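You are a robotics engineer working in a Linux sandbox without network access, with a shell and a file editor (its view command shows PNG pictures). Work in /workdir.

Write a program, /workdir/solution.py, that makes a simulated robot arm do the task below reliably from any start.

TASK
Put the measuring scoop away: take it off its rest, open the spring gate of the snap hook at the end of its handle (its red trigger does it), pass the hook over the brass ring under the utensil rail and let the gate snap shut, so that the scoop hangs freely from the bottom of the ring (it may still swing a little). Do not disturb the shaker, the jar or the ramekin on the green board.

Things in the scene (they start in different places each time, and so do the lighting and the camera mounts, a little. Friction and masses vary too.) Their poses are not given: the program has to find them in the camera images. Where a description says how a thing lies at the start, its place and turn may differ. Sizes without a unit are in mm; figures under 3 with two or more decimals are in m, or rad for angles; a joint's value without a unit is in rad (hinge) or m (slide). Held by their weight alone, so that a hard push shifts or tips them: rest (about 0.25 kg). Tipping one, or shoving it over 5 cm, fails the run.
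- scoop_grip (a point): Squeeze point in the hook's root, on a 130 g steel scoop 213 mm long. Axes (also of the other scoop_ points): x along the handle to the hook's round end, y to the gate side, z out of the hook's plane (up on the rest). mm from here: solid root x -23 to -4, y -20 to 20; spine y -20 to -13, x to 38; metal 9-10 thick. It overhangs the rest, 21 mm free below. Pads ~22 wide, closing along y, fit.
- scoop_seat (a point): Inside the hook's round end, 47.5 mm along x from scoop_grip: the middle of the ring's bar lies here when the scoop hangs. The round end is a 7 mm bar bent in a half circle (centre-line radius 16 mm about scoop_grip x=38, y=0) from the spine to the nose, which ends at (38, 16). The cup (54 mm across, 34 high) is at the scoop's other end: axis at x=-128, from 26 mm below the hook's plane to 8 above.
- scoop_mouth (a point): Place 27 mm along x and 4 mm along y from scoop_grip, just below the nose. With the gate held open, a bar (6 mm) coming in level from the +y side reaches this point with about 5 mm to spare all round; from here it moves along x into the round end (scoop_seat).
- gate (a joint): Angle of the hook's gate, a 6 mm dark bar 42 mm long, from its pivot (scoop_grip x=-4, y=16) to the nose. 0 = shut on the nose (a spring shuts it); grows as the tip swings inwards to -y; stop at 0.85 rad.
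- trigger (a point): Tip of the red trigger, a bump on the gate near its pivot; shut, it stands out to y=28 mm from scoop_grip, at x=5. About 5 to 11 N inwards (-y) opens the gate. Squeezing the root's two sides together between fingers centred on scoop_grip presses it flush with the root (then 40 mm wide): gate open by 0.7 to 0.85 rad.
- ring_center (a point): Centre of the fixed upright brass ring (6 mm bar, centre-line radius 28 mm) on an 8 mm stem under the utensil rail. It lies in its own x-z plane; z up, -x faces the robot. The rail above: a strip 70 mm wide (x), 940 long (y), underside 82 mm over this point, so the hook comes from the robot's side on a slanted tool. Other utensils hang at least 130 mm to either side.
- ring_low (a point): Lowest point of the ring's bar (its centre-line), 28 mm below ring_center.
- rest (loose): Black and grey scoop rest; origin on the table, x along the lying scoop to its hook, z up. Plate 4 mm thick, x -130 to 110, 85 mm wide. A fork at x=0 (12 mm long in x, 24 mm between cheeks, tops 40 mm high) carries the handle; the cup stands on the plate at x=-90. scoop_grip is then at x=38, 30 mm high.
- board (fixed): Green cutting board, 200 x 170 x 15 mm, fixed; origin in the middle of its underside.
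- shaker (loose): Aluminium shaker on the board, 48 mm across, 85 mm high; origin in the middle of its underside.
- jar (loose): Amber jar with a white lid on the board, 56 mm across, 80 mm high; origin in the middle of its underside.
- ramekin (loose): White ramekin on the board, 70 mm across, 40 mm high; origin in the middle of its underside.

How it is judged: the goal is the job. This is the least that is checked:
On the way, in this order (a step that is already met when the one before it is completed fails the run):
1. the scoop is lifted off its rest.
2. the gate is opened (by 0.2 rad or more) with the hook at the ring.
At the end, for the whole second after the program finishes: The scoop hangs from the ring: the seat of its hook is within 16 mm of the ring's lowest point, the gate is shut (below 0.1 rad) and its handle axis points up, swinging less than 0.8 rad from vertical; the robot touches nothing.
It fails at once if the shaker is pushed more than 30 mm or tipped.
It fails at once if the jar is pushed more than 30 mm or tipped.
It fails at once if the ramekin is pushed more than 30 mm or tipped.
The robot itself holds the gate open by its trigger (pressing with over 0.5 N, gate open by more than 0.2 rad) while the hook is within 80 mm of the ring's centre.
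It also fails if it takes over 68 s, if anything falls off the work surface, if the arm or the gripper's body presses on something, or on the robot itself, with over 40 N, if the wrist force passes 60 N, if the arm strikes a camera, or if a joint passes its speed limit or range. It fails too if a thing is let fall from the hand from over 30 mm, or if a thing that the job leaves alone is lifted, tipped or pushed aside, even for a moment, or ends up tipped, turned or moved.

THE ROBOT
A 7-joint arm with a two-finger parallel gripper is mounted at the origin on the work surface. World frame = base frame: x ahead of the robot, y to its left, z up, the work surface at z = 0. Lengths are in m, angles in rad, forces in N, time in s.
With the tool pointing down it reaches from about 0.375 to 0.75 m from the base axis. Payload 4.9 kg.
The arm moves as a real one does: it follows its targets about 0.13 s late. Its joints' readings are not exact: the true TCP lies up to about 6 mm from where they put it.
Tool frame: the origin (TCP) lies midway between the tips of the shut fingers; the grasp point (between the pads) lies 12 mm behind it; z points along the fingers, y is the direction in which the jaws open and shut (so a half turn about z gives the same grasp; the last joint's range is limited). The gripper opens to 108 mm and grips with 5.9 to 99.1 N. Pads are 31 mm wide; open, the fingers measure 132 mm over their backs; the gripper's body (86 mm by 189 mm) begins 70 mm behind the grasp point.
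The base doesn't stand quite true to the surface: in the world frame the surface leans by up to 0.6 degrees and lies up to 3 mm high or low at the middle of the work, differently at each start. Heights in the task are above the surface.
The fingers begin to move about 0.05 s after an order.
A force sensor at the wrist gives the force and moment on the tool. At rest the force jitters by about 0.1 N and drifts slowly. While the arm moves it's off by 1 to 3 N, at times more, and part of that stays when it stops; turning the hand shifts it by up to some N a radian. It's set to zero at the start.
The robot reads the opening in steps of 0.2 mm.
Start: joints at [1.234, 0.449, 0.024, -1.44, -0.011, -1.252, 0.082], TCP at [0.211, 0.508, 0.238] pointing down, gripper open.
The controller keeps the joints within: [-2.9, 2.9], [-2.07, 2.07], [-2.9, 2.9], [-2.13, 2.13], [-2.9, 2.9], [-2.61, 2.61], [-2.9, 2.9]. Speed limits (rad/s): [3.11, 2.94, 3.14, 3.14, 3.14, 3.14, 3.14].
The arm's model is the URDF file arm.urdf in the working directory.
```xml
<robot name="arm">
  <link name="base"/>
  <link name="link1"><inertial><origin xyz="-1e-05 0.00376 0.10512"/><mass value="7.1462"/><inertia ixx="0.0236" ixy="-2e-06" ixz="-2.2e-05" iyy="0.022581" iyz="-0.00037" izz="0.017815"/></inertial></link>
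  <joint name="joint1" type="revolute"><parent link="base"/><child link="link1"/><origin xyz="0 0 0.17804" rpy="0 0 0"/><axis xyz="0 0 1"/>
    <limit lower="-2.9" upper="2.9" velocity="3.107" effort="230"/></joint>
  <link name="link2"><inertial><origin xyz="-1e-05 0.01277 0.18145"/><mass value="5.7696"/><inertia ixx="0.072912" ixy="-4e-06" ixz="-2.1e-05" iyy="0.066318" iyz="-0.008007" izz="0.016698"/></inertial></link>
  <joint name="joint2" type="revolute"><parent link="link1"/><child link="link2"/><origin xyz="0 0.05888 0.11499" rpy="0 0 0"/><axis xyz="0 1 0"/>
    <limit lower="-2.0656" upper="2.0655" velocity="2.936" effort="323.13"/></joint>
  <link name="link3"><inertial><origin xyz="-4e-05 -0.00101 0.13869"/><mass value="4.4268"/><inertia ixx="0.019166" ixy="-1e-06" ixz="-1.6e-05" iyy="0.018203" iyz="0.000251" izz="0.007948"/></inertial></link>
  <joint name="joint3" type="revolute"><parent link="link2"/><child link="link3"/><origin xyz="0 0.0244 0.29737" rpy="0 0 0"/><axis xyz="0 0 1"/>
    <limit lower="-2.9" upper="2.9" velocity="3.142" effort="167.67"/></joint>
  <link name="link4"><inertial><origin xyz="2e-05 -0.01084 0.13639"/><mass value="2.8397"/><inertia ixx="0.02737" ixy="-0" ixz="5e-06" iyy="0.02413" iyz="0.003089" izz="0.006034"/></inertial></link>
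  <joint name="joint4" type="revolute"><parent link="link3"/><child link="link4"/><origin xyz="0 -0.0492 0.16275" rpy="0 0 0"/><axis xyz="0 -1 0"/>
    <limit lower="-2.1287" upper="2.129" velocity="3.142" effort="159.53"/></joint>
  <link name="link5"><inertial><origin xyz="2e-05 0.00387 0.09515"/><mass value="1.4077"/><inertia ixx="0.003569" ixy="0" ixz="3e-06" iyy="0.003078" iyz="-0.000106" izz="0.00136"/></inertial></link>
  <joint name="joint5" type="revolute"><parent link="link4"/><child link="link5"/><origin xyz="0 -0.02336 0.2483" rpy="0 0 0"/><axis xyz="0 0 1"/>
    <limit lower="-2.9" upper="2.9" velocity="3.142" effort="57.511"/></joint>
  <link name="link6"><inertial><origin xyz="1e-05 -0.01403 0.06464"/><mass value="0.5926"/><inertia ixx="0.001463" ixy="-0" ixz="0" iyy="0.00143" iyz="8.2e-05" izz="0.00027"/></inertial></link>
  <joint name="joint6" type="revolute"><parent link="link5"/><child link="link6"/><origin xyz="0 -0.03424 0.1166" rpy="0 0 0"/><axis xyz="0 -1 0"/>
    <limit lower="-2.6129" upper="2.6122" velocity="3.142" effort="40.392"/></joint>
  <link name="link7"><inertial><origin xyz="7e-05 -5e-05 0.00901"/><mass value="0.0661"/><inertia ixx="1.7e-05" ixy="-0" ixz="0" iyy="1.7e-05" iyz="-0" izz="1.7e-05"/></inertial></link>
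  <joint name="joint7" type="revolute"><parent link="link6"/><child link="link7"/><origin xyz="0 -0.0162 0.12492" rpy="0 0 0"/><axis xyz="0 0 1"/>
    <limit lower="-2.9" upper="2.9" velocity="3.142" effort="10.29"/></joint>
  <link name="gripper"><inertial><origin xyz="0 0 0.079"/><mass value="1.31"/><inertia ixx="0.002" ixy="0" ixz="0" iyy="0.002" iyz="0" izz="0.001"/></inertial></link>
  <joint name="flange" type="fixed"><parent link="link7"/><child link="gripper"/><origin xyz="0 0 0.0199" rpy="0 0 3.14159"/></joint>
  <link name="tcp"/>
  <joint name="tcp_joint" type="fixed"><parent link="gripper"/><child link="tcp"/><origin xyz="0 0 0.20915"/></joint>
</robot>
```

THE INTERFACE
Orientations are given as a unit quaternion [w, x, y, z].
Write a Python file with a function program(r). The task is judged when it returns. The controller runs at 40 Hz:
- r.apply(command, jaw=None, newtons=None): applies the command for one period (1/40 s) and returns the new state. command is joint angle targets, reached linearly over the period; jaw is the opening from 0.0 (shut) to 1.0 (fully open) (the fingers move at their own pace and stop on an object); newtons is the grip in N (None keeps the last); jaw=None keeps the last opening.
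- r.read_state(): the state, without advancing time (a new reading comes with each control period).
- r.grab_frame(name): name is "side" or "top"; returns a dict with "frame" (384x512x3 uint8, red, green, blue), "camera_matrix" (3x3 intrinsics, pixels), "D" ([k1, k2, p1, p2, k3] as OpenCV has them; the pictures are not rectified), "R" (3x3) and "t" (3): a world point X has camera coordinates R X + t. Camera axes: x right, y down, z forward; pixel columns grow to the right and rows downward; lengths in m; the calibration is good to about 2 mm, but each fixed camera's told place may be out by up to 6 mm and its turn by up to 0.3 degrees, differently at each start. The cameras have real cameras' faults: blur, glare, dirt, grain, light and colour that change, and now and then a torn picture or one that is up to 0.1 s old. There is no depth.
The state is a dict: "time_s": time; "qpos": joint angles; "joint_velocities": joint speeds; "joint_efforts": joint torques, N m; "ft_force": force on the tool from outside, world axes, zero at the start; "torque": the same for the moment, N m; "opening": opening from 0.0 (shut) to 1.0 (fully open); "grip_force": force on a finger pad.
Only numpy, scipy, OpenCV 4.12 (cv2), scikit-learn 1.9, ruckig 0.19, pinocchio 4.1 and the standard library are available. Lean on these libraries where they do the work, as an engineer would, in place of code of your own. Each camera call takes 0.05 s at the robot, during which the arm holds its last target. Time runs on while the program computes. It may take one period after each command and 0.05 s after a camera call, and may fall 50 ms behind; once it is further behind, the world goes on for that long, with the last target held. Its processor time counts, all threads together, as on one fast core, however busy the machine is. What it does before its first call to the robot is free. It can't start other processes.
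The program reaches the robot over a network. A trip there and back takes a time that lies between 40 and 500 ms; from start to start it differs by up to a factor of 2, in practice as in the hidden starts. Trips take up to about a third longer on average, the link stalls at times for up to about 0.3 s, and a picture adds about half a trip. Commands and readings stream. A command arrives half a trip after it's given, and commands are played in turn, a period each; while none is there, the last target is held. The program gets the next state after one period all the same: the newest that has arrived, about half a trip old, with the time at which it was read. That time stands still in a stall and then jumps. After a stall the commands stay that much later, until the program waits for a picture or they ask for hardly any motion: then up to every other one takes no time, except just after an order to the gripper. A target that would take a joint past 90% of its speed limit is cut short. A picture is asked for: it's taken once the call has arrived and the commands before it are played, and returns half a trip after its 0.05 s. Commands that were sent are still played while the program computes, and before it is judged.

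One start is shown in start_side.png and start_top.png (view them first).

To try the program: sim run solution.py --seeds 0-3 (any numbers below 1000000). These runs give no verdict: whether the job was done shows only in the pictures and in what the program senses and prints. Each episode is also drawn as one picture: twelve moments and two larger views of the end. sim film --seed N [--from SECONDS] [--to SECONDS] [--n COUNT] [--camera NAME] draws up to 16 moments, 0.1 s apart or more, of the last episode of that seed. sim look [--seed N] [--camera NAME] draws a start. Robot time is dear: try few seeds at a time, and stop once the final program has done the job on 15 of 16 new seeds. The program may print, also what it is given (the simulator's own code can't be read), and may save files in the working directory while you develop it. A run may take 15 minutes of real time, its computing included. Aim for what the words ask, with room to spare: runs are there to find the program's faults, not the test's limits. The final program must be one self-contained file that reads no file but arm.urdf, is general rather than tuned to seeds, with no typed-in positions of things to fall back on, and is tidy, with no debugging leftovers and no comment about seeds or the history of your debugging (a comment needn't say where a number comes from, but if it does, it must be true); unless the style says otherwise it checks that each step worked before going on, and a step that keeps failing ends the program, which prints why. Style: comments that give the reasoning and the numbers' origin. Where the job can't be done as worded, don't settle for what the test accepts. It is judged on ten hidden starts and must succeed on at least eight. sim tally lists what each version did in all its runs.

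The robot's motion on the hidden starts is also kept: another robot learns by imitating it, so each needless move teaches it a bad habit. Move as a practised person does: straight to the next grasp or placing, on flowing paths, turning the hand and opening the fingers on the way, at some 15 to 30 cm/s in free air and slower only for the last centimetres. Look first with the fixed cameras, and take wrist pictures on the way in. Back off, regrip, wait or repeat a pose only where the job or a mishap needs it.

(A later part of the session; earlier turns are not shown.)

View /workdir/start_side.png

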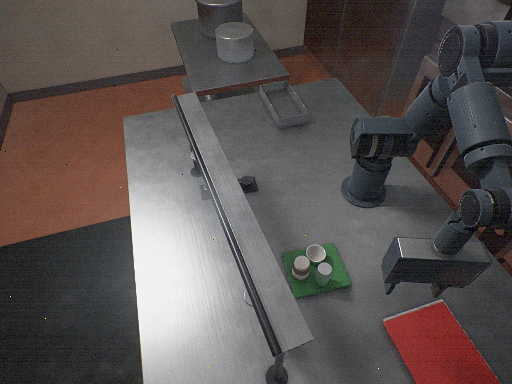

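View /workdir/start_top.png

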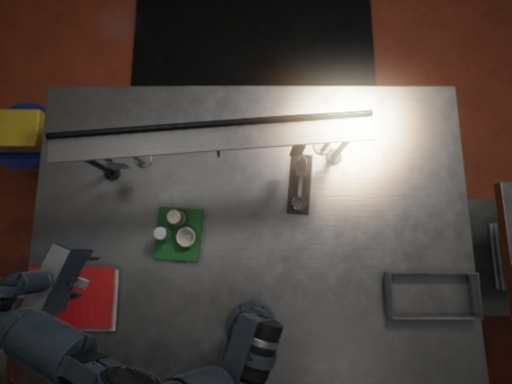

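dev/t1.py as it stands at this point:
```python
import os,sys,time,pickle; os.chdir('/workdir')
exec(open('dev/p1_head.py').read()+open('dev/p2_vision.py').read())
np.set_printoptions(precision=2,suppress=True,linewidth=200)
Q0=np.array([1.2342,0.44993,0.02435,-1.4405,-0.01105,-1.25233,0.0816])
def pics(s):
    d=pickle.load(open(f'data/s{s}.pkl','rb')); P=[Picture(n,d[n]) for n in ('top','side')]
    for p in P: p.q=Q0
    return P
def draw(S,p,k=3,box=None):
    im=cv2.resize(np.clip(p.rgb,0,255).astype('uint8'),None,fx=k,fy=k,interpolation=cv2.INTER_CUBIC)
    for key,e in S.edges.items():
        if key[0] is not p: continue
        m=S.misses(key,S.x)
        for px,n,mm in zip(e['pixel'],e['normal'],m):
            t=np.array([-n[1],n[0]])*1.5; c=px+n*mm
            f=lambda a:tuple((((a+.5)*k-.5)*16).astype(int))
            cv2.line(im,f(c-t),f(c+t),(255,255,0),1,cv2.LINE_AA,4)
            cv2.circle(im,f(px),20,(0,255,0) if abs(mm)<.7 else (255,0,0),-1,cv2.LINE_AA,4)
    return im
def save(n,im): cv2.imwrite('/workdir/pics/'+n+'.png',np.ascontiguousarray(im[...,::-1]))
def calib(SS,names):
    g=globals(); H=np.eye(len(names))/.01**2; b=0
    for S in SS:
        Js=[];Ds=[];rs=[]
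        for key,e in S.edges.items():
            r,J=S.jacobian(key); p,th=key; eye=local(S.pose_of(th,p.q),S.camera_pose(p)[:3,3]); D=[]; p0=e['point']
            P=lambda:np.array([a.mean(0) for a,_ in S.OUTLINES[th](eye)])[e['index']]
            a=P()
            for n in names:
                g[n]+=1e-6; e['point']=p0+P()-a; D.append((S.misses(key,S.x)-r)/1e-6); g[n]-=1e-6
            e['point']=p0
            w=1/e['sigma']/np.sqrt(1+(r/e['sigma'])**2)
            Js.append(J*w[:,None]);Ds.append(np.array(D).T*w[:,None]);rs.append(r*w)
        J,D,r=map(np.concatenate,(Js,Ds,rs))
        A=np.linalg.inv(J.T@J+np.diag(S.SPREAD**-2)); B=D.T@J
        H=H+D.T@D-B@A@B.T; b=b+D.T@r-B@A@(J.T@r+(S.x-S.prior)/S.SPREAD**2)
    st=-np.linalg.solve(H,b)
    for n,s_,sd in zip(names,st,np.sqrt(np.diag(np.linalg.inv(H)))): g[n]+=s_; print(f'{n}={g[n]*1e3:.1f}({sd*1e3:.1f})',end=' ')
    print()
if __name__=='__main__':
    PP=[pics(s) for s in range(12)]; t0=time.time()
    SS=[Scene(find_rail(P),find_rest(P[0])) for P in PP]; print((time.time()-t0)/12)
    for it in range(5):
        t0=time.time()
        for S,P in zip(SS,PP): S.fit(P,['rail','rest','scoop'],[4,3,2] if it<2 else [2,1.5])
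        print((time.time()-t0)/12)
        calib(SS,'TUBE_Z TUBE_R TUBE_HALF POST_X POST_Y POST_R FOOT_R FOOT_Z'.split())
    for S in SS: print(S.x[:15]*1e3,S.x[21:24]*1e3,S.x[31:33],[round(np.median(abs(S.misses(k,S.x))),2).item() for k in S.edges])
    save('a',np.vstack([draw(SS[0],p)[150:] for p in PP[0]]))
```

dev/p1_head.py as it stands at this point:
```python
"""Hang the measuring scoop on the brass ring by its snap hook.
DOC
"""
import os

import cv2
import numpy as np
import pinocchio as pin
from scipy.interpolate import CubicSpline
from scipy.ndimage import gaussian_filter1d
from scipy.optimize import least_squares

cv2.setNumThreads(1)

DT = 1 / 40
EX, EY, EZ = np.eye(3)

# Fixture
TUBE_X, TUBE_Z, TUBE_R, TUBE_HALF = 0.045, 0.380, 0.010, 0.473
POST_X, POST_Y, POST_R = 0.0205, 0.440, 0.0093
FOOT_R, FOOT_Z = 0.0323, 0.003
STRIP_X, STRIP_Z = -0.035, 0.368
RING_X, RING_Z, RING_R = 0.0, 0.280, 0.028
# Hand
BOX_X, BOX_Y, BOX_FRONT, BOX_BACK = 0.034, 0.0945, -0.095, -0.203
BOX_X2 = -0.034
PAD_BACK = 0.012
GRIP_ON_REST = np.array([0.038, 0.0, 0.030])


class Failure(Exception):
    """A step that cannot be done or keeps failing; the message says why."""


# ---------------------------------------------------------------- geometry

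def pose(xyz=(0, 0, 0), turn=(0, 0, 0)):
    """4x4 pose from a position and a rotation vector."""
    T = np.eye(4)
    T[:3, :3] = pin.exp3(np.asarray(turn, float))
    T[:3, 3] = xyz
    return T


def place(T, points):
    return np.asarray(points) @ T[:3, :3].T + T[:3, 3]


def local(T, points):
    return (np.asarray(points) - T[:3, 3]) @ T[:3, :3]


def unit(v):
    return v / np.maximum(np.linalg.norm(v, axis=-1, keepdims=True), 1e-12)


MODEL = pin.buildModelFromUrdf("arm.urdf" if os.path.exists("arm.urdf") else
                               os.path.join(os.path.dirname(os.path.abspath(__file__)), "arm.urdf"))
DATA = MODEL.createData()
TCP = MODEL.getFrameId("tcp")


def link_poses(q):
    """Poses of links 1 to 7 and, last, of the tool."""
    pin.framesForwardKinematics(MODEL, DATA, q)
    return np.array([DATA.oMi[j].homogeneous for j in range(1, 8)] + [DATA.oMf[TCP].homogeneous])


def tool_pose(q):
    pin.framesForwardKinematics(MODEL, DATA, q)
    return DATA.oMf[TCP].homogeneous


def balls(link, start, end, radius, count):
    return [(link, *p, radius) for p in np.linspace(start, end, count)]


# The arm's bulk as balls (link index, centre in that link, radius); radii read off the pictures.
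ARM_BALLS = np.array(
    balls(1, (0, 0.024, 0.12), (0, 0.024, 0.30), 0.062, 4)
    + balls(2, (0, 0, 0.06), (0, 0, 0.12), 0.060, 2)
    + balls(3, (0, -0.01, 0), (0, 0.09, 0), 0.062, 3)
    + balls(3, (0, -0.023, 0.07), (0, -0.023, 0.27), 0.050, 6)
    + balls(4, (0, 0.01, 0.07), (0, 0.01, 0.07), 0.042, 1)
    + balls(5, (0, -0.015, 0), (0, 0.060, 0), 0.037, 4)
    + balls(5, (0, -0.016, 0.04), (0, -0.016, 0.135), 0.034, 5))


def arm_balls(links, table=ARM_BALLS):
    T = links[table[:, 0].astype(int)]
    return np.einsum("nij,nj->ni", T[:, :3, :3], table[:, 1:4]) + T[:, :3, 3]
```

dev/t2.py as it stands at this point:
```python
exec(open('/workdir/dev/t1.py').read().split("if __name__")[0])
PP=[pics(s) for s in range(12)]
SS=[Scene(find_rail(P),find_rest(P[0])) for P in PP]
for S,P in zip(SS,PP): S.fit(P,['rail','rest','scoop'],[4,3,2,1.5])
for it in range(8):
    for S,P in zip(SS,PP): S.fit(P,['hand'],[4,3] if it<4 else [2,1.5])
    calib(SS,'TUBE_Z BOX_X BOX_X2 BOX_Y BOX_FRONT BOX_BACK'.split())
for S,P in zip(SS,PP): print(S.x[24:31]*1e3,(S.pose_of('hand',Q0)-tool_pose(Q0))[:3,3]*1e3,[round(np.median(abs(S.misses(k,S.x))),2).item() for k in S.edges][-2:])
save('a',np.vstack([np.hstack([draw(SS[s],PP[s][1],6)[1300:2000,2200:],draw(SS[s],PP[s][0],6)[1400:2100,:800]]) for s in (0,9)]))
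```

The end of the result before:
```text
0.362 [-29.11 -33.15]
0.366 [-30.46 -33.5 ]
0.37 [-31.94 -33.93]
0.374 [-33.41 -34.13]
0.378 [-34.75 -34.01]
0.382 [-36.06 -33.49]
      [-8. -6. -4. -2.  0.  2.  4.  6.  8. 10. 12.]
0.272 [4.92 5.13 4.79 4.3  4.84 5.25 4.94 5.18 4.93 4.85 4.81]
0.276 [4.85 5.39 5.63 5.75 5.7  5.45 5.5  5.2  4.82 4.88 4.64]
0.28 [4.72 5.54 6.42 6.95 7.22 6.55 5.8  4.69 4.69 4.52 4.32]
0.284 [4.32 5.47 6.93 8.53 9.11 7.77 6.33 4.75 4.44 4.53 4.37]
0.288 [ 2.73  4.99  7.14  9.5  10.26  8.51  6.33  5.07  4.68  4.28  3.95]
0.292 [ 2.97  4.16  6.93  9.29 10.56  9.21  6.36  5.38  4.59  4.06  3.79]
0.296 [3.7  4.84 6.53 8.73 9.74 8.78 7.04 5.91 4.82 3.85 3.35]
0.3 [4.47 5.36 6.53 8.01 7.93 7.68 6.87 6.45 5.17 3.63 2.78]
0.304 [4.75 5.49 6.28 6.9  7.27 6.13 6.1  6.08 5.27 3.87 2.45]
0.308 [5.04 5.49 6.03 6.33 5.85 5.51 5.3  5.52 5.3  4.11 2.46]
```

```bash
cd /workdir/dev; python - <<'E'
s=open('p1_head.py').read()
s=s.replace("0.045, 0.380, 0.010","0.045, 0.379, 0.010").replace("-0.035, 0.368","-0.035, 0.375").replace("0.0, 0.280, 0.028","0.0, 0.290, 0.028").replace("0.034, 0.0945, -0.095, -0.203","0.030, 0.094, -0.108, -0.209").replace("-0.034\n","-0.030\n")
s=s.replace("import CubicSpline","import BSpline, CubicSpline").replace("import least_squares","import minimize")
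open('p1_head.py','w').write(s)
E
cat >> p2_vision.py <<'E'


def find_ring(scene, pictures):
    """The ring's place along the rail. The rail hides all but a few pixels of it, so slide the
    visible arc along the rail and see where it is yellower than its surroundings."""
    along = np.arange(-0.16, 0.16, 0.0005)
    angles = np.radians(np.arange(0, 360, 6))
    ring = np.stack([RING_R * np.cos(angles), 0 * angles, RING_Z + RING_R * np.sin(angles)], -1)
    points = place(scene.pose_of("rail"), ring + along[:, None, None] * EY)
    score = 0
    for p in pictures:
        yellow = (p.rgb @ np.float32([0.6, 0.4, -1])) / (cv2.blur(p.grey, (9, 9)) + 10)
        yellow = cv2.GaussianBlur(yellow, (0, 0), 0.7)
        camera = scene.camera_pose(p)
        pixels = p.project(points, camera)
        across = unit(np.roll(pixels, -1, 1) - np.roll(pixels, 1, 1)) @ [[0, 1], [-1, 0]]
        sides = [sample(yellow, pixels + s * across) for s in (3.5, -3.5)]
        ridge = sample(yellow, pixels) - 0.75 * np.maximum(*sides) - 0.25 * np.minimum(*sides)
        seen = ~scene.hidden(p, points[::20], "ring").repeat(20, 0)
        score = score + (ridge * seen).sum(1)
    k = score.argmax()
    rival = score[abs(along - along[k]) > 0.025].max()
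    near = abs(along - along[k]) < 0.012
    weight = np.maximum(score - 0.6 * score[k], 0) * near
    return weight @ along / weight.sum(), score[k], rival


def find_board(scene, pictures):
    """Pose and half sizes of a box round the green board."""
    cell, corner, shape = 0.005, np.array([0.15, -0.65, 0.015]), (140, 260)
    green = np.zeros(shape, bool)
    for p in pictures:
        r, g, b = np.moveaxis(p.plan_view(cv2.blur(p.rgb, (3, 3)), corner, cell, shape), -1, 0)
        tint = (g - (r + b) / 2) / (g + 10)
        green |= (tint > np.median(tint) + 0.12) & (g > r) & (g > b)
    mask = cv2.morphologyEx(np.uint8(green), cv2.MORPH_OPEN, np.ones((3, 3)))
    mask = cv2.morphologyEx(mask, cv2.MORPH_CLOSE, np.ones((9, 9)))
    contours, _ = cv2.findContours(mask, cv2.RETR_EXTERNAL, cv2.CHAIN_APPROX_SIMPLE)
    if not contours:
        raise Failure("the green board is not to be seen")
    middle, size, angle = cv2.minAreaRect(max(contours, key=cv2.contourArea)[..., ::-1].copy())
    half = np.array(size) * cell / 2
    # What glare hides of the board may lie on either side, so a short side grows both ways.
    half += np.maximum(np.where(half == half.max(), 0.100, 0.085) - half, 0) * 2
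    return pose((*(corner[:2] + cell * np.array(middle)), 0), np.radians(angle) * EZ), half
E
cat > p3_plan.py <<'E'


# ---------------------------------------------------------------- planning

LIMIT = np.array([2.9, 2.07, 2.9, 2.13, 2.9, 2.61, 2.9]) - 0.02
POSTURE = np.array([0, 0, 1.0, 0, 1.0, 0, 0])


def solve_ik(target, q, rounds=30):
    """Joints for a tool pose, from a guess. The spare joint keeps the two roll joints (3 and 5) small,
    which also steers the wrist past its straight pose without a spin."""
    q = q.copy()
    for _ in range(rounds):
        T = tool_pose(q)
        error = np.r_[target[:3, 3] - T[:3, 3], pin.log3(target[:3, :3] @ T[:3, :3].T)]
        J = pin.computeFrameJacobian(MODEL, DATA, q, TCP, pin.LOCAL_WORLD_ALIGNED)
        step = np.linalg.solve(1e5 * J.T @ J + np.diag(POSTURE + 0.5), 1e5 * J.T @ error - POSTURE * q)
        size = abs(step).max()
        q += step * min(1, 0.4 / max(size, 1e-9))
        if size < 2e-4:
            break
    return q


def reachable(target, q):
    return (abs(q) < LIMIT).all() and abs(tool_pose(q) - target).max() < 1e-3


def track(targets, q):
    """Joints along a row of tool poses, starting from q."""
    path = []
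    for target in targets:
        q = solve_ik(target, q)
        path.append(q)
    return np.array(path)


def tool_in_scoop(lean):
    """The grasp: tool pose in the scoop's frame, the hand leaning back over the handle."""
    return pose((PAD_FRONT - 0.0155 / np.cos(lean), 0, 0), (np.pi - lean) * EY) @ pose(PAD_BACK * EZ, np.pi * EZ)


def hand_balls(jaw):
    """The gripper's body as points on its edges and faces, and its fingers as balls."""
    rows = [(7, x, y, z, 0.004) for x in (-0.039, 0.039) for y in np.linspace(-0.09, 0.09, 7)
            for z in (-0.086, -0.145, -0.205)]
    for s in (1, -1):
        rows += balls(7, (0, s * 0.09, -0.086), (0, s * 0.09, -0.205), 0.004, 3)
        rows += balls(7, (0, s * (jaw / 2 + 0.004), -0.016), (0, s * (jaw / 2 + 0.012), -0.066), 0.018, 3)
    return np.vstack([ARM_BALLS[9:], rows])


def scoop_balls(lean):
    rows = np.array(balls(7, (0.038, 0, 0), (-0.10, 0, 0), 0.02, 6) + [(7, -0.128, 0, -0.009, 0.032)])
    rows[:, 1:4] = local(tool_in_scoop(lean), rows[:, 1:4])
    return np.vstack([hand_balls(0.04), rows])


class Obstacles:
    """Boxes that the arm keeps away from. Those of the rail run on behind it and above it, so that
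    the way out of them always leads towards the robot."""

    def __init__(self, rail, ring_y, board, board_half):
        self.boxes = [(rail, (-0.035, -0.475, 0.370), (1, 0.475, 2)),
                      (rail, (-0.020, 0.200, 0.130), (1, 0.390, 2)),
                      (rail, (-0.020, -0.410, 0.130), (1, -0.240, 2)),
                      (rail, (0.010, 0.428, -1), (1, 0.452, 2)),
                      (rail, (0.010, -0.452, -1), (1, -0.428, 2)),
                      (board, (*-board_half, -1), (*board_half, 0.100)),
                      (rail, (-0.031, ring_y - 0.004, RING_Z - 0.031), (1, ring_y + 0.004, 2)),
                      (np.eye(4), (-2, -2, -1), (2, 2, 0.030))]

    def gaps(self, centres, radii, count=None):
        """Each ball's gap to the nearest of the first count boxes, and the direction that widens it."""
        best, away = np.full(centres.shape[:-1], np.inf), np.zeros(centres.shape)
        for T, low, high in self.boxes[:count]:
            p = local(T, centres) - (np.array(low) + high) / 2
            d = abs(p) - (np.array(high) - low) / 2
            deepest = np.maximum(np.maximum(d[..., 0], d[..., 1]), d[..., 2])[..., None]
            out = np.where(deepest > 0, np.maximum(d, 0), d == deepest)
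            length = np.sqrt(np.einsum("...i,...i", out, out))
            gap = np.where(deepest[..., 0] > 0, length, deepest[..., 0]) - radii
            closer = gap < best
            best[closer] = gap[closer]
            away[closer] = (out[closer] * np.sign(p[closer]) / length[closer, None]) @ T[:3, :3].T
        return best, away

    def clearance(self, path, body, count=None):
        centres = np.array([arm_balls(link_poses(q), body) for q in path])
        return self.gaps(centres, body[:, 4], count)[0].min()


JOINT_AXES = np.array([EZ, EY, EZ, -EY, EZ, -EY, EZ])


def free_path(first, last, body, obstacles, margin=0.04):
    """A short, smooth joint path that keeps the margin from the obstacles where it can: a cubic B-spline
    whose first and last control points are given and whose four middle ones are optimised."""
    n = len(first) + 4 + len(last)
    spline = BSpline(np.r_[[0] * 3, np.linspace(0, 1, n - 2), [1] * 3], np.eye(n), 3)
    B = spline(np.linspace(0, 1, 20))
    free = slice(len(first), len(first) + 4)
    control = np.vstack([first, np.linspace(first[-1], last[0], 6)[1:-1], last])
    bend = np.diff(B, 2, axis=0)
    stiffness = 60 * bend.T @ bend + 3 * np.diff(B, axis=0).T @ np.diff(B, axis=0)
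    body = np.vstack([body, (7, 0, 0, 0, 0)])
    link = body[:, 0].astype(int)
    moved_by = (link >= np.arange(7)[:, None]).astype(float)

    def cost(x):
        control[free] = x.reshape(4, 7)
        links = np.array([link_poses(q) for q in B @ control])
        centres = np.einsum("knij,nj->kni", links[:, link, :3, :3], body[:, 1:4]) + links[:, link, :3, 3]
        gap, away = obstacles.gaps(centres, body[:, 4])
        short = np.maximum(margin - gap, 0)
        force = -2 * 60 * short[..., None] * away
        steps = np.diff(centres[:, -1], axis=0)
        force[1:, -1] += 2 * 25 * steps
        force[:-1, -1] -= 2 * 25 * steps
        axes = np.einsum("kjab,jb->kja", links[:, :7, :3, :3], JOINT_AXES)
        moment = moved_by @ np.cross(centres, force) - np.cross(links[:, :7, :3, 3], moved_by @ force)
        gradient = B.T @ (axes * moment).sum(-1) + 2 * stiffness @ control
        value = 60 * (short ** 2).sum() + 25 * (steps ** 2).sum() + (control * (stiffness @ control)).sum()
        return value, gradient[free].ravel()

    bound = np.tile(LIMIT - 0.02, 4)
    result = minimize(cost, control[free].ravel(), jac=True, method="L-BFGS-B", bounds=np.c_[-bound, bound],
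                      options=dict(maxfun=40, ftol=1e-4))
    control[free] = result.x.reshape(4, 7)
    return spline(np.linspace(0, 1, 80)) @ control


def timed(path, speed, accel=0.6):
    """Joint targets, one a period, that follow a path from rest to rest. speed is the tool's limit in
    m/s, one figure or one per point; a radian of the fastest joint counts as 0.2 m."""
    tool = np.array([tool_pose(q)[:3, 3] for q in path])
    ds = np.maximum(np.linalg.norm(np.diff(tool, axis=0), axis=1), 0.2 * abs(np.diff(path, axis=0)).max(1)) + 1e-7
    v = np.broadcast_to(speed, len(path)).astype(float)
    v[[0, -1]] = 0
    for i in range(len(ds)):
        v[i + 1] = min(v[i + 1], np.sqrt(v[i] ** 2 + 2 * accel * ds[i]))
    for i in reversed(range(len(ds))):
        v[i] = min(v[i], np.sqrt(v[i + 1] ** 2 + 2 * accel * ds[i]))
    s, t = np.r_[0, np.cumsum(ds)], np.r_[0, np.cumsum(2 * ds / (v[1:] + v[:-1]))]
    # Blurring the progress over about 0.1 s takes the corners off the acceleration.
    progress = gaussian_filter1d(np.interp(np.arange(-3 * DT, t[-1] + 5 * DT, DT), t, s), 2.0, mode="nearest", truncate=2)
    return CubicSpline(s, path)(progress), np.interp(progress, s, np.arange(len(path)))
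E
sed -i 's/^PAD_BACK = 0.012/PAD_BACK = 0.012\nPAD_FRONT = 0.015/' p1_head.py
sed -i "s#open('dev/p2_vision.py').read())#open('dev/p2_vision.py').read()+open('dev/p3_plan.py').read())#" t1.py
cat > t4.py <<'E'
exec(open('/workdir/dev/t1.py').read().split("if __name__")[0])
print(tool_in_scoop(0),tool_in_scoop(.5))
def guess(T): return np.array([np.arctan2(T[1,3],T[0,3]),.5,0,-1.7,0,-.8,0])
for s in range(12):
    P=pics(s); S=Scene(find_rail(P),find_rest(P[0])); S.fit(P,['rail','rest','scoop'],[4,3,2,1.5])
    t0=time.time(); ry,a,b=find_ring(S,P); B,h=find_board(S,P); t1=time.time()-t0
    rail=S.pose_of('rail'); O=Obstacles(rail,ry,B,h)
    print(s,np.r_[ry*1e3,find_ring(S,P[:1])[0]*1e3,a,b,t1],'board',local(rail,B[:3,3])[:2]-[0,ry],h*2,'ring r',np.hypot(*place(rail,[0,ry,0])[:2]).round(2))
    o=[]
    for lean in np.radians([-10,0,10,20,30,40]):
        T=S.pose_of('scoop')@tool_in_scoop(lean); Ts=[T,pose(.04*EZ)@T]; qs=track(Ts,guess(T))
        o.append(round(O.clearance(qs,hand_balls(.08),7)*1e3) if all(map(reachable,Ts,qs)) else None)
    print('   pick',o)
    o=[]
    for th in np.radians([20,30,40,50,60,70]):
        T=rail@pose((-.02,ry,RING_Z-.072))@pose(turn=-th*EY)@tool_in_scoop(0); q=solve_ik(T,guess(T)); 
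        if reachable(T,q): o.append(np.degrees(th).round()); qq=q
    print('   slant',o[-1:],qq)
E
python t4.py
```

```text
[[ 1.    0.    0.   -0.  ]
 [ 0.   -1.    0.    0.  ]
 [ 0.    0.   -1.   -0.01]
 [ 0.    0.    0.    1.  ]] [[ 0.88  0.    0.48  0.  ]
 [ 0.   -1.    0.    0.  ]
 [ 0.48  0.   -0.88 -0.01]
 [ 0.    0.    0.    1.  ]]
0 [74.83 75.79  3.73  0.06  0.02] board [-0.23  0.12] [0.18 0.21] ring r 0.65
   pick [-28, 15, 28, None, None, None]
   slant [np.float64(60.0)] [ 1.12  0.94 -0.95 -2.04  0.27  0.31  0.69]
1 [-13.71 -13.71   1.66   0.07   0.02] board [-0.28 -0.26] [0.21 0.19] ring r 0.66
   pick [-5, 48, 62, None, None, None]
   slant [np.float64(40.0)] [-0.29  0.31  0.37 -1.95  0.36 -0.26 -0.63]
2 [42.73 42.73  1.99  0.1   0.02] board [-0.3   0.35] [0.21 0.18] ring r 0.73
   pick [106, 161, 215, None, None, None]
   slant [np.float64(60.0)] [ 0.15  0.5  -0.06 -2.08  0.08  0.49 -0.01]
3 [-11.28 -11.08   2.59   0.1    0.02] board [-0.19  0.11] [0.21 0.18] ring r 0.69
   pick [23, 63, 76, None, None, None]
   slant [np.float64(60.0)] [ 0.8   0.7  -0.62 -2.01  0.45  0.42  0.15]
4 [-19.72 -19.72   1.07   0.04   0.02] board [-0.32 -0.26] [0.22 0.18] ring r 0.61
   pick [-38, 18, 32, 47, 62, 75]
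   slant [np.float64(30.0)] [ 0.03  0.29  0.05 -1.91  0.07 -0.43 -0.14]
5 [-18.65 -18.65   1.13   0.05   0.02] board [-0.13  0.31] [0.2  0.17] ring r 0.61
   pick [-46, 2, 34, 48, 64, None]
   slant [np.float64(30.0)] [-0.11  0.27  0.09 -1.93  0.13 -0.42 -0.24]
6 [21.94 22.98  5.49  0.29  0.02] board [-0.1   0.13] [0.21 0.18] ring r 0.55
   pick [-47, 1, 49, 63, 78, 94]
   slant [np.float64(30.0)] [ 0.07  0.17  0.1  -2.05  0.22 -0.42 -0.4 ]
7 [64.45 64.45  0.64  0.    0.02] board [-0.39 -0.44] [0.22 0.19] ring r 0.68
   pick [88, 120, 153, None, None, None]
   slant [np.float64(60.0)] [ 0.75  0.52 -0.31 -2.1   0.42  0.49 -0.07]
8 [-19.57 -19.57   1.31   0.03   0.02] board [-0.34  0.26] [0.21 0.18] ring r 0.65
   pick [64, 117, 157, None, None, None]
   slant [np.float64(50.0)] [ 0.77  0.51 -0.54 -2.05  0.17  0.19  0.19]
9 [75.48 75.48  1.51  0.1   0.02] board [-0.39  0.21] [0.2  0.18] ring r 0.71
   pick [12, 67, 111, 126, 142, None]
   slant [np.float64(70.0)] [ 0.46  0.62 -0.15 -2.11  0.5   0.8  -0.13]
10 [-67.6  -67.7    2.31   0.01   0.02] board [-0.22 -0.27] [0.21 0.19] ring r 0.66
   pick [112, 149, 163, 177, 192, 202]
   slant [np.float64(50.0)] [ 0.31  0.44 -0.36 -2.06  0.14  0.18  0.08]
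11 [80.03 79.54  1.14 -0.04  0.02] board [-0.16 -0.5 ] [0.2  0.17] ring r 0.66
   pick [-13, 10, 22, 54, 79, 103]
   slant [np.float64(70.0)] [ 1.43  1.42 -1.2  -1.98  0.18  0.22  1.31]
```

```bash
cd /workdir/dev; cat > p4_task.py <<'E'


# -------------------------------------------------------------------- task

JAW_MM = 108.0
JAW_APPROACH, JAW_RELEASE = 76 / JAW_MM, 80 / JAW_MM
FIRM_N, LIGHT_N = 45.0, 14.0
HOVER = 0.040
FAST, SLOW = 0.30, 0.03
HOOK_END, HOOK_PLAY = 0.054, 0.0215


class Robot:
    """Streams joint targets and takes pictures."""

    def __init__(self, r):
        self.r = r
        self.state = r.read_state()
        self.q = np.array(self.state["qpos"])

    def step(self, q, jaw=None, newtons=None):
        self.q = q
        self.state = self.r.apply(q, jaw=jaw, newtons=newtons)

    def move(self, path, speed, jaw=None, newtons=None, limit=None):
        """Follow a path. With a force limit, stop as soon as it is passed and return False."""
        rest = self.force()
        for q in timed(path, speed)[0]:
            self.step(q, jaw, newtons)
            jaw = newtons = None
            if limit and np.linalg.norm(self.force() - rest) > limit:
                return False
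        return True

    def wait_for(self, done, seconds):
        for _ in range(round(seconds / DT)):
            if done():
                return True
            self.step(self.q)
        return False

    def settle(self):
        self.wait_for(lambda: abs(self.state["qpos"] - self.q).max() < 0.002
                      and abs(self.state["joint_velocities"]).max() < 0.02, 1.0)

    def force(self):
        return np.array(self.state["ft_force"])

    def opening_mm(self):
        return self.state["opening"] * JAW_MM

    def look(self, shots=1):
        pictures = [Picture(name, [self.r.grab_frame(name) for _ in range(n)])
                    for name, n in (("top", shots), ("side", 1))]
        self.state = self.r.read_state()
        for p in pictures:
            p.q = np.array(self.state["qpos"])
        return pictures


def facing(target):
    """A guess of the joints, elbow up, for a tool pose."""
    return np.array([np.arctan2(target[1, 3], target[0, 3]), 0.5, 0, -1.7, 0, -0.8, 0])


def between(a, b, count):
    """Poses from a to b along a straight line."""
    turn = pin.log3(b[:3, :3] @ a[:3, :3].T)
    return [pose(a[:3, 3] + s * (b[:3, 3] - a[:3, 3]), s * turn) @ pose(turn=pin.log3(a[:3, :3]))
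            for s in np.linspace(0, 1, count)]


class Job:
    def __init__(self, r):
        self.robot = Robot(r)

    def joints(self, targets, q=None):
        """Joint targets that put the true tool at these poses."""
        offset = self.scene.x[Scene.JOINTS]
        return track(targets, (self.robot.q if q is None else q) + offset) - offset

    def path_to(self, targets):
        """Joint path from the present target through these tool poses."""
        return np.vstack([self.robot.q, self.joints(targets)])

    def here(self):
        return self.scene.pose_of("hand", self.robot.q)

    def survey(self):
        pictures = self.robot.look(2)
        self.scene = Scene(find_rail(pictures), find_rest(pictures[0]))
        self.scene.fit(pictures, ("rail", "rest", "scoop"), (4, 3, 2, 1.5))
        self.ring_y, score, rival = find_ring(self.scene, pictures)
        self.obstacles = Obstacles(self.scene.pose_of("rail"), self.ring_y, *find_board(self.scene, pictures))
        self.choose_lean()
        self.choose_slant()

    def grasp_pose(self, lean):
        return self.scene.pose_of("scoop") @ pose(0.002 * EY) @ tool_in_scoop(lean)

    def choose_lean(self):
        options = []
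        for lean in np.radians(np.arange(0, 41, 4)):
            grasp = self.grasp_pose(lean)
            poses = [grasp, pose(HOVER * EZ) @ grasp]
            qs = track(poses, facing(grasp))
            if all(map(reachable, poses, qs)):
                options.append((self.obstacles.clearance(qs, hand_balls(0.076), 7), lean))
                if options[-1][0] > 0.035:
                    break
        if not options or max(options)[0] < 0:
            raise Failure("the hand cannot get at the scoop")
        self.pick_gap, self.lean = max(options)

    def at_ring(self, grip, slant=None):
        """Tool pose with the scoop's grip point at this place in the ring's frame."""
        slant = self.slant if slant is None else slant
        ring = self.scene.pose_of("rail") @ pose((0, self.ring_y, RING_Z))
        return ring @ pose(grip, (self.lean - slant) * EY) @ tool_in_scoop(self.lean)

    def grip_for_bar(self, x, y, slant=None):
        """Where the grip point is when the ring's near bar crosses the hook's plane at (x, y)."""
        rise = (self.slant if slant is None else slant) - self.lean
        return -(RING_R + x) * np.array([np.cos(rise), 0, np.sin(rise)]) - y * EY

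    def choose_slant(self):
        for slant in np.radians(np.arange(44, 19, -2)):
            low = -0.076 * np.array([np.cos(slant + 0.65), 0, np.sin(slant + 0.65)])
            grips = [self.grip_for_bar(0.025, 0.05, slant), self.grip_for_bar(0.050, 0, slant), low,
                     low + (-0.03, 0, 0.07)]
            poses = [self.at_ring(g, slant) for g in grips]
            qs = track(poses, facing(poses[0]))
            if all(map(reachable, poses, qs)) and abs(qs[:, 2]).max() < 0.45:
                self.slant = slant
                return
        raise Failure("the ring is out of the arm's reach")

    def sight_hand(self):
        self.robot.settle()
        pictures = self.robot.look()

    def pick(self):
        robot = self.robot
        hover = pose(HOVER * EZ) @ self.grasp_pose(self.lean)
        goal = self.joints([hover], facing(hover))
        robot.move(free_path([robot.q], goal, hand_balls(0.09), self.obstacles), FAST, JAW_APPROACH, FIRM_N)
        self.sight_hand()
        if not robot.move(self.path_to(between(self.here(), self.grasp_pose(self.lean), 12)[1:]), 0.08, limit=12):
            raise Failure("the fingers struck something on the way down to the scoop")
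        robot.settle()
        robot.step(robot.q, 0.0, FIRM_N)
        if not robot.wait_for(lambda: robot.state["grip_force"] > 0.7 * FIRM_N and robot.opening_mm() < 42, 2.0):
            raise Failure("no grip")

    def carry(self):
        lift = self.path_to(between(self.here(), pose(HOVER * EZ) @ self.here(), 7)[1:])
        beside = self.at_ring(self.grip_for_bar(0.025, 0.048))
        goal = self.joints([beside], facing(beside))
        path = free_path([lift[-1], lift[-1] + 0.8 * (lift[-1] - lift[-3])], goal, scoop_balls(self.lean), self.obstacles, 0.03)
        self.robot.move(np.vstack([lift[:-1], path]), np.r_[np.linspace(0.06, 0.15, 6), [FAST] * len(path)])
        self.sight_hand()

    def hook(self):
        bar = CubicSpline(np.arange(6), [(.025, .040), (.025, .028), (.0255, .016), (.028, .0065), (.035, .002), (.043, 0)])
        path = self.path_to([self.at_ring(self.grip_for_bar(*b)) for b in bar(np.linspace(0, 5, 25))])
        if not self.robot.move(path, SLOW, limit=8):
            raise Failure("the hook struck the ring")

    def lower(self):
        start = self.grip_for_bar(0.043, 0)
        first, last = self.slant - self.lean, self.slant + 0.65
        s = np.linspace(0, 1, 25)[1:]
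        angle, radius = first + s * (last - first), np.linalg.norm(start) + s * 0.003
        grips = -radius[:, None] * np.c_[np.cos(angle), 0 * angle, np.sin(angle)]
        self.robot.move(self.path_to([self.at_ring(g) for g in grips]), 0.05, newtons=LIGHT_N, limit=25)

    def release(self):
        robot = self.robot
        robot.settle()
        robot.step(robot.q, JAW_RELEASE)
        robot.wait_for(lambda: robot.opening_mm() > 62, 2.0)
        back = self.scene.pose_of("rail")[:3, :3] @ (-0.03, 0, 0.06)
        robot.move(self.path_to(between(self.here(), pose(back) @ self.here(), 12)[1:]), 0.15)
        robot.settle()


def program(r):
    job = Job(r)
    try:
        job.survey()
        job.pick()
        job.carry()
        job.hook()
        job.lower()
        job.release()
    except Failure as why:
        print("Stopped:", why)
E
cat > wrap.py <<'E'

# ---- development logger
import pickle, time, traceback
_program=program
class _Log:
    def __init__(s,r): s.r=r; s.states=[]; s.frames=[]; s.marks=[]
    def read_state(s): return s.r.read_state()
    def apply(s,q,jaw=None,newtons=None):
        st=s.r.apply(q,jaw=jaw,newtons=newtons); s.states.append((np.array(q),st)); return st
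    def grab_frame(s,n):
        f=s.r.grab_frame(n); s.frames.append((n,f,s.r.read_state())); return f
def _mark(L,name):
    fn=getattr(Job,name)
    def w(self,*a,**k):
        L.job=self; L.marks.append((name,len(L.states),L.r.read_state()['time_s'])); return fn(self,*a,**k)
    setattr(Job,name,w)
def program(r):
    L=_Log(r)
    for n in ('survey','pick','sight_hand','carry','hook','lower','release'): _mark(L,n)
    try: _program(L)
    except Exception: traceback.print_exc(); print(traceback.format_exc())
    j=L.job; k='%06d'%(abs(L.frames[0][1]['t'][0])*1e9%1e6)
    print('key',k,' '.join(f'{n}@{t:.1f}' for n,i,t in L.marks),'end %.1f'%r.read_state()['time_s'])
    info={a:getattr(j,a,None) for a in ('lean','slant','ring_y','pick_gap')}; print({a:v if v is None else round(float(v),3) for a,v in info.items()})
    M=L.marks+[('end',len(L.states),0)]; o=''
    for (n,i,_),(_,i2,_) in zip(M,M[1:]):
        if i2>i:
            F=np.array([s['ft_force'] for _,s in L.states[i:i2]]); op=[s['opening']*108 for _,s in L.states[i:i2]]
            o+=f'{n}: dF {np.linalg.norm(F-F[0],axis=1).max():.1f} jaw {op[-1]:.1f}; '
    print(o)
    pickle.dump(dict(states=L.states,frames=L.frames,marks=L.marks,info=info,x=j.scene.x if hasattr(j,'scene') else None),open(f'/workdir/data/r{k}.pkl','wb'))
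E
cat > go.sh <<'E'
#!/bin/bash
cd /workdir; cat dev/p1_head.py dev/p2_vision.py dev/p3_plan.py dev/p4_task.py > solution.py; cat solution.py dev/wrap.py > dev/logged.py
sim run dev/logged.py --seeds $1 $2 | tee log.txt
python - <<'F'
import re,os
for blk in re.split(r'(?m)^seed ',open('log.txt').read())[1:]:
    m=re.search(r'key (\d+)',blk)
    if m:
        s=blk.split(':')[0]; n=0
        while os.path.exists(f'data/run{s}_{n}.pkl'): n+=1
        os.rename(f'data/r{m[1]}.pkl',f'data/run{s}_{n}.pkl')
F
E
chmod +x go.sh
cat > fake.py <<'E'
exec(open('/workdir/dev/t1.py').read().split("if __name__")[0]); exec(open('dev/p4_task.py').read())
class Fake:
    def __init__(s,seed): s.d=pickle.load(open(f'data/s{seed}.pkl','rb')); s.q=Q0; s.o=1; s.log=[]
    def read_state(s): return dict(qpos=s.q,joint_velocities=np.zeros(7),ft_force=np.zeros(3),opening=s.o,grip_force=50,time_s=len(s.log)*DT)
    def apply(s,q,jaw=None,newtons=None):
        s.q=np.array(q); s.log.append(s.q)
        if jaw is not None: s.o=max(jaw,40/108)
        return s.read_state()
    def grab_frame(s,n): return s.d[n][0]
if __name__=='__main__':
  for seed in range(12):
    r=Fake(seed); j=Job(r); o=f'{seed}: '
    for n in ('survey','pick','carry','hook','lower','release'):
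        i=len(r.log); t0=time.time(); getattr(j,n)(); t=time.time()-t0
        if n=='survey': o+=f'cpu {t:.2f} lean {np.degrees(j.lean):.0f} slant {np.degrees(j.slant):.0f} gap {j.pick_gap*1e3:.0f}|'; continue
        Q=np.array(r.log[i:]); P=np.array([tool_pose(q)[:3,3] for q in Q]); L=np.linalg.norm(np.diff(P,axis=0),axis=1)
        body=scoop_balls(j.lean) if n=='carry' else hand_balls(.076 if n in('pick','release') else .04)
        o+=f' {n} {len(Q)*DT:.1f}s cpu{t:.2f} L{L.sum():.2f}/{np.linalg.norm(P[0]-P[-1]):.2f} c{j.obstacles.clearance(Q,body,7 if n in("pick","carry") else 6)*1e3:.0f} w{abs(np.diff(Q,axis=0)).max()/DT:.1f}|'
    print(o,abs(np.array(r.log)).max(0))
E
python fake.py
```

```text
Traceback (most recent call last):
  File "/workdir/dev/fake.py", line 14, in <module>
    i=len(r.log); t0=time.time(); getattr(j,n)(); t=time.time()-t0
                                  ~~~~~~~~~~~~^^
  File "<string>", line 146, in pick
  File "<string>", line 545, in free_path
  File "<string>", line 531, in cost
ValueError: operands could not be broadcast together with shapes (20,71,3) (71,20,3)
```

```bash
cd /workdir/dev; python - <<'E'
s=open('p3_plan.py').read()
s=s.replace('''        centres = np.einsum("knij,nj->kni", links[:, link, :3, :3], body[:, 1:4]) + links[:, link, :3, 3]''','''        centres = arm_balls(links, body)''').replace('''    link = body[:, 0].astype(int)
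    moved_by = (link >=''','''    moved_by = (body[:, 0] >=''')
s=s.replace("centres = np.array([arm_balls(link_poses(q), body) for q in path])","centres = arm_balls(np.array([link_poses(q) for q in path]), body)")
open('p3_plan.py','w').write(s)
s=open('p1_head.py').read()
s=s.replace('''links[table[:, 0].astype(int)]''','''links[..., table[:, 0].astype(int), :, :]''').replace('''np.einsum("nij,nj->ni", T[:, :3, :3], table[:, 1:4]) + T[:, :3, 3]''','''np.einsum("...nij,nj->...ni", T[..., :3, :3], table[:, 1:4]) + T[..., :3, 3]''')
open('p1_head.py','w').write(s)
E
python fake.py
```

```text
0: cpu 0.39 lean 16 slant 34 gap 37| pick 4.2s cpu0.05 L0.81/0.77 c36 w0.7| carry 2.0s cpu0.03 L0.35/0.34 c12 w1.4| hook 2.5s cpu0.00 L0.06/0.05 c25 w0.1| lower 1.7s cpu0.01 L0.07/0.07 c33 w0.2| release 0.9s cpu0.00 L0.07/0.07 c25 w0.4| [1.23 0.54 0.46 2.09 0.44 1.25 0.97]
1: cpu 0.38 lean 0 slant 40 gap 48| pick 3.2s cpu0.03 L0.52/0.49 c48 w0.5| carry 2.1s cpu0.04 L0.37/0.33 c6 w1.2| hook 2.5s cpu0.00 L0.06/0.05 c36 w0.1| lower 1.2s cpu0.01 L0.05/0.05 c41 w0.2| release 0.9s cpu0.00 L0.07/0.07 c27 w0.4| [1.23 0.67 0.37 1.97 0.5  1.25 0.83]
2: cpu 0.36 lean 0 slant 44 gap 162| pick 4.2s cpu0.03 L0.83/0.79 c41 w0.6| carry 2.1s cpu0.03 L0.39/0.36 c5 w0.8| hook 2.6s cpu0.00 L0.06/0.05 c42 w0.2| lower 1.2s cpu0.00 L0.05/0.05 c47 w0.1| release 0.9s cpu0.00 L0.07/0.07 c29 w0.3| [1.23 0.66 0.11 1.92 0.05 1.25 0.33]
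3: cpu 0.37 lean 0 slant 36 gap 64| pick 4.1s cpu0.04 L0.80/0.76 c33 w0.6| carry 2.0s cpu0.03 L0.33/0.32 c7 w1.1| hook 2.5s cpu0.00 L0.06/0.05 c31 w0.1| lower 1.2s cpu0.00 L0.05/0.05 c35 w0.1| release 0.9s cpu0.00 L0.07/0.07 c25 w0.3| [1.23 0.68 0.42 1.84 0.31 1.25 0.67]
4: cpu 0.38 lean 16 slant 38 gap 40| pick 2.9s cpu0.03 L0.43/0.41 c40 w0.7| carry 2.4s cpu0.04 L0.46/0.42 c11 w1.2| hook 2.5s cpu0.00 L0.06/0.05 c31 w0.2| lower 1.7s cpu0.00 L0.07/0.07 c39 w0.1| release 0.9s cpu0.00 L0.07/0.07 c27 w0.4| [1.23 0.7  0.21 2.1  0.34 1.25 0.8 ]
5: cpu 0.37 lean 12 slant 38 gap 36| pick 4.5s cpu0.04 L0.92/0.88 c28 w0.6| carry 1.9s cpu0.03 L0.33/0.31 c10 w1.1| hook 2.5s cpu0.00 L0.06/0.05 c31 w0.1| lower 1.6s cpu0.00 L0.06/0.06 c39 w0.2| release 0.9s cpu0.00 L0.07/0.07 c27 w0.4| [1.23 0.7  0.24 2.1  0.45 1.25 0.66]
6: cpu 0.37 lean 8 slant 32 gap 41| pick 4.4s cpu0.05 L0.89/0.84 c30 w0.8| carry 2.1s cpu0.03 L0.38/0.36 c10 w0.6| hook 2.5s cpu0.00 L0.06/0.05 c23 w0.1| lower 1.5s cpu0.00 L0.06/0.06 c29 w0.1| release 0.9s cpu0.00 L0.07/0.07 c24 w0.4| [1.23 0.73 0.11 2.11 0.36 1.25 1.15]
7: cpu 0.37 lean 0 slant 38 gap 120| pick 3.2s cpu0.03 L0.53/0.50 c120 w0.6| carry 1.9s cpu0.03 L0.31/0.29 c6 w0.7| hook 2.5s cpu0.00 L0.06/0.05 c34 w0.1| lower 1.2s cpu0.00 L0.05/0.05 c38 w0.1| release 0.9s cpu0.00 L0.07/0.07 c26 w0.3| [1.23 0.59 0.38 1.96 0.26 1.25 0.51]
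8: cpu 0.37 lean 0 slant 38 gap 117| pick 4.2s cpu0.03 L0.82/0.78 c45 w0.7| carry 2.2s cpu0.03 L0.41/0.38 c6 w0.8| hook 2.5s cpu0.01 L0.06/0.05 c34 w0.2| lower 1.2s cpu0.00 L0.05/0.05 c38 w0.1| release 0.9s cpu0.00 L0.07/0.07 c26 w0.4| [1.23 0.61 0.43 1.98 0.3  1.25 0.54]
9: cpu 0.38 lean 0 slant 40 gap 67| pick 4.7s cpu0.03 L0.96/0.91 c45 w0.6| carry 2.4s cpu0.03 L0.48/0.45 c6 w0.7| hook 2.5s cpu0.00 L0.06/0.05 c36 w0.1| lower 1.2s cpu0.00 L0.05/0.05 c34 w0.1| release 0.9s cpu0.00 L0.07/0.07 c27 w0.3| [1.23 0.8  0.43 1.83 0.23 1.28 0.54]
10: cpu 0.37 lean 0 slant 44 gap 150| pick 2.8s cpu0.03 L0.40/0.38 c150 w0.4| carry 2.9s cpu0.03 L0.61/0.56 c5 w0.7| hook 3.0s cpu0.00 L0.06/0.05 c42 w0.2| lower 1.2s cpu0.00 L0.05/0.05 c47 w0.1| release 0.9s cpu0.00 L0.07/0.07 c29 w0.3| [1.23 0.82 0.43 2.03 0.14 1.25 0.56]
11: cpu 0.39 lean 16 slant 32 gap 42| pick 3.1s cpu0.03 L0.50/0.48 c42 w0.6| carry 1.9s cpu0.04 L0.30/0.28 c13 w1.1| hook 2.5s cpu0.00 L0.06/0.05 c22 w0.1| lower 1.7s cpu0.01 L0.07/0.07 c29 w0.1| release 0.9s cpu0.00 L0.07/0.07 c24 w0.4| [1.23 0.72 0.43 1.83 0.47 1.25 1.18]
```

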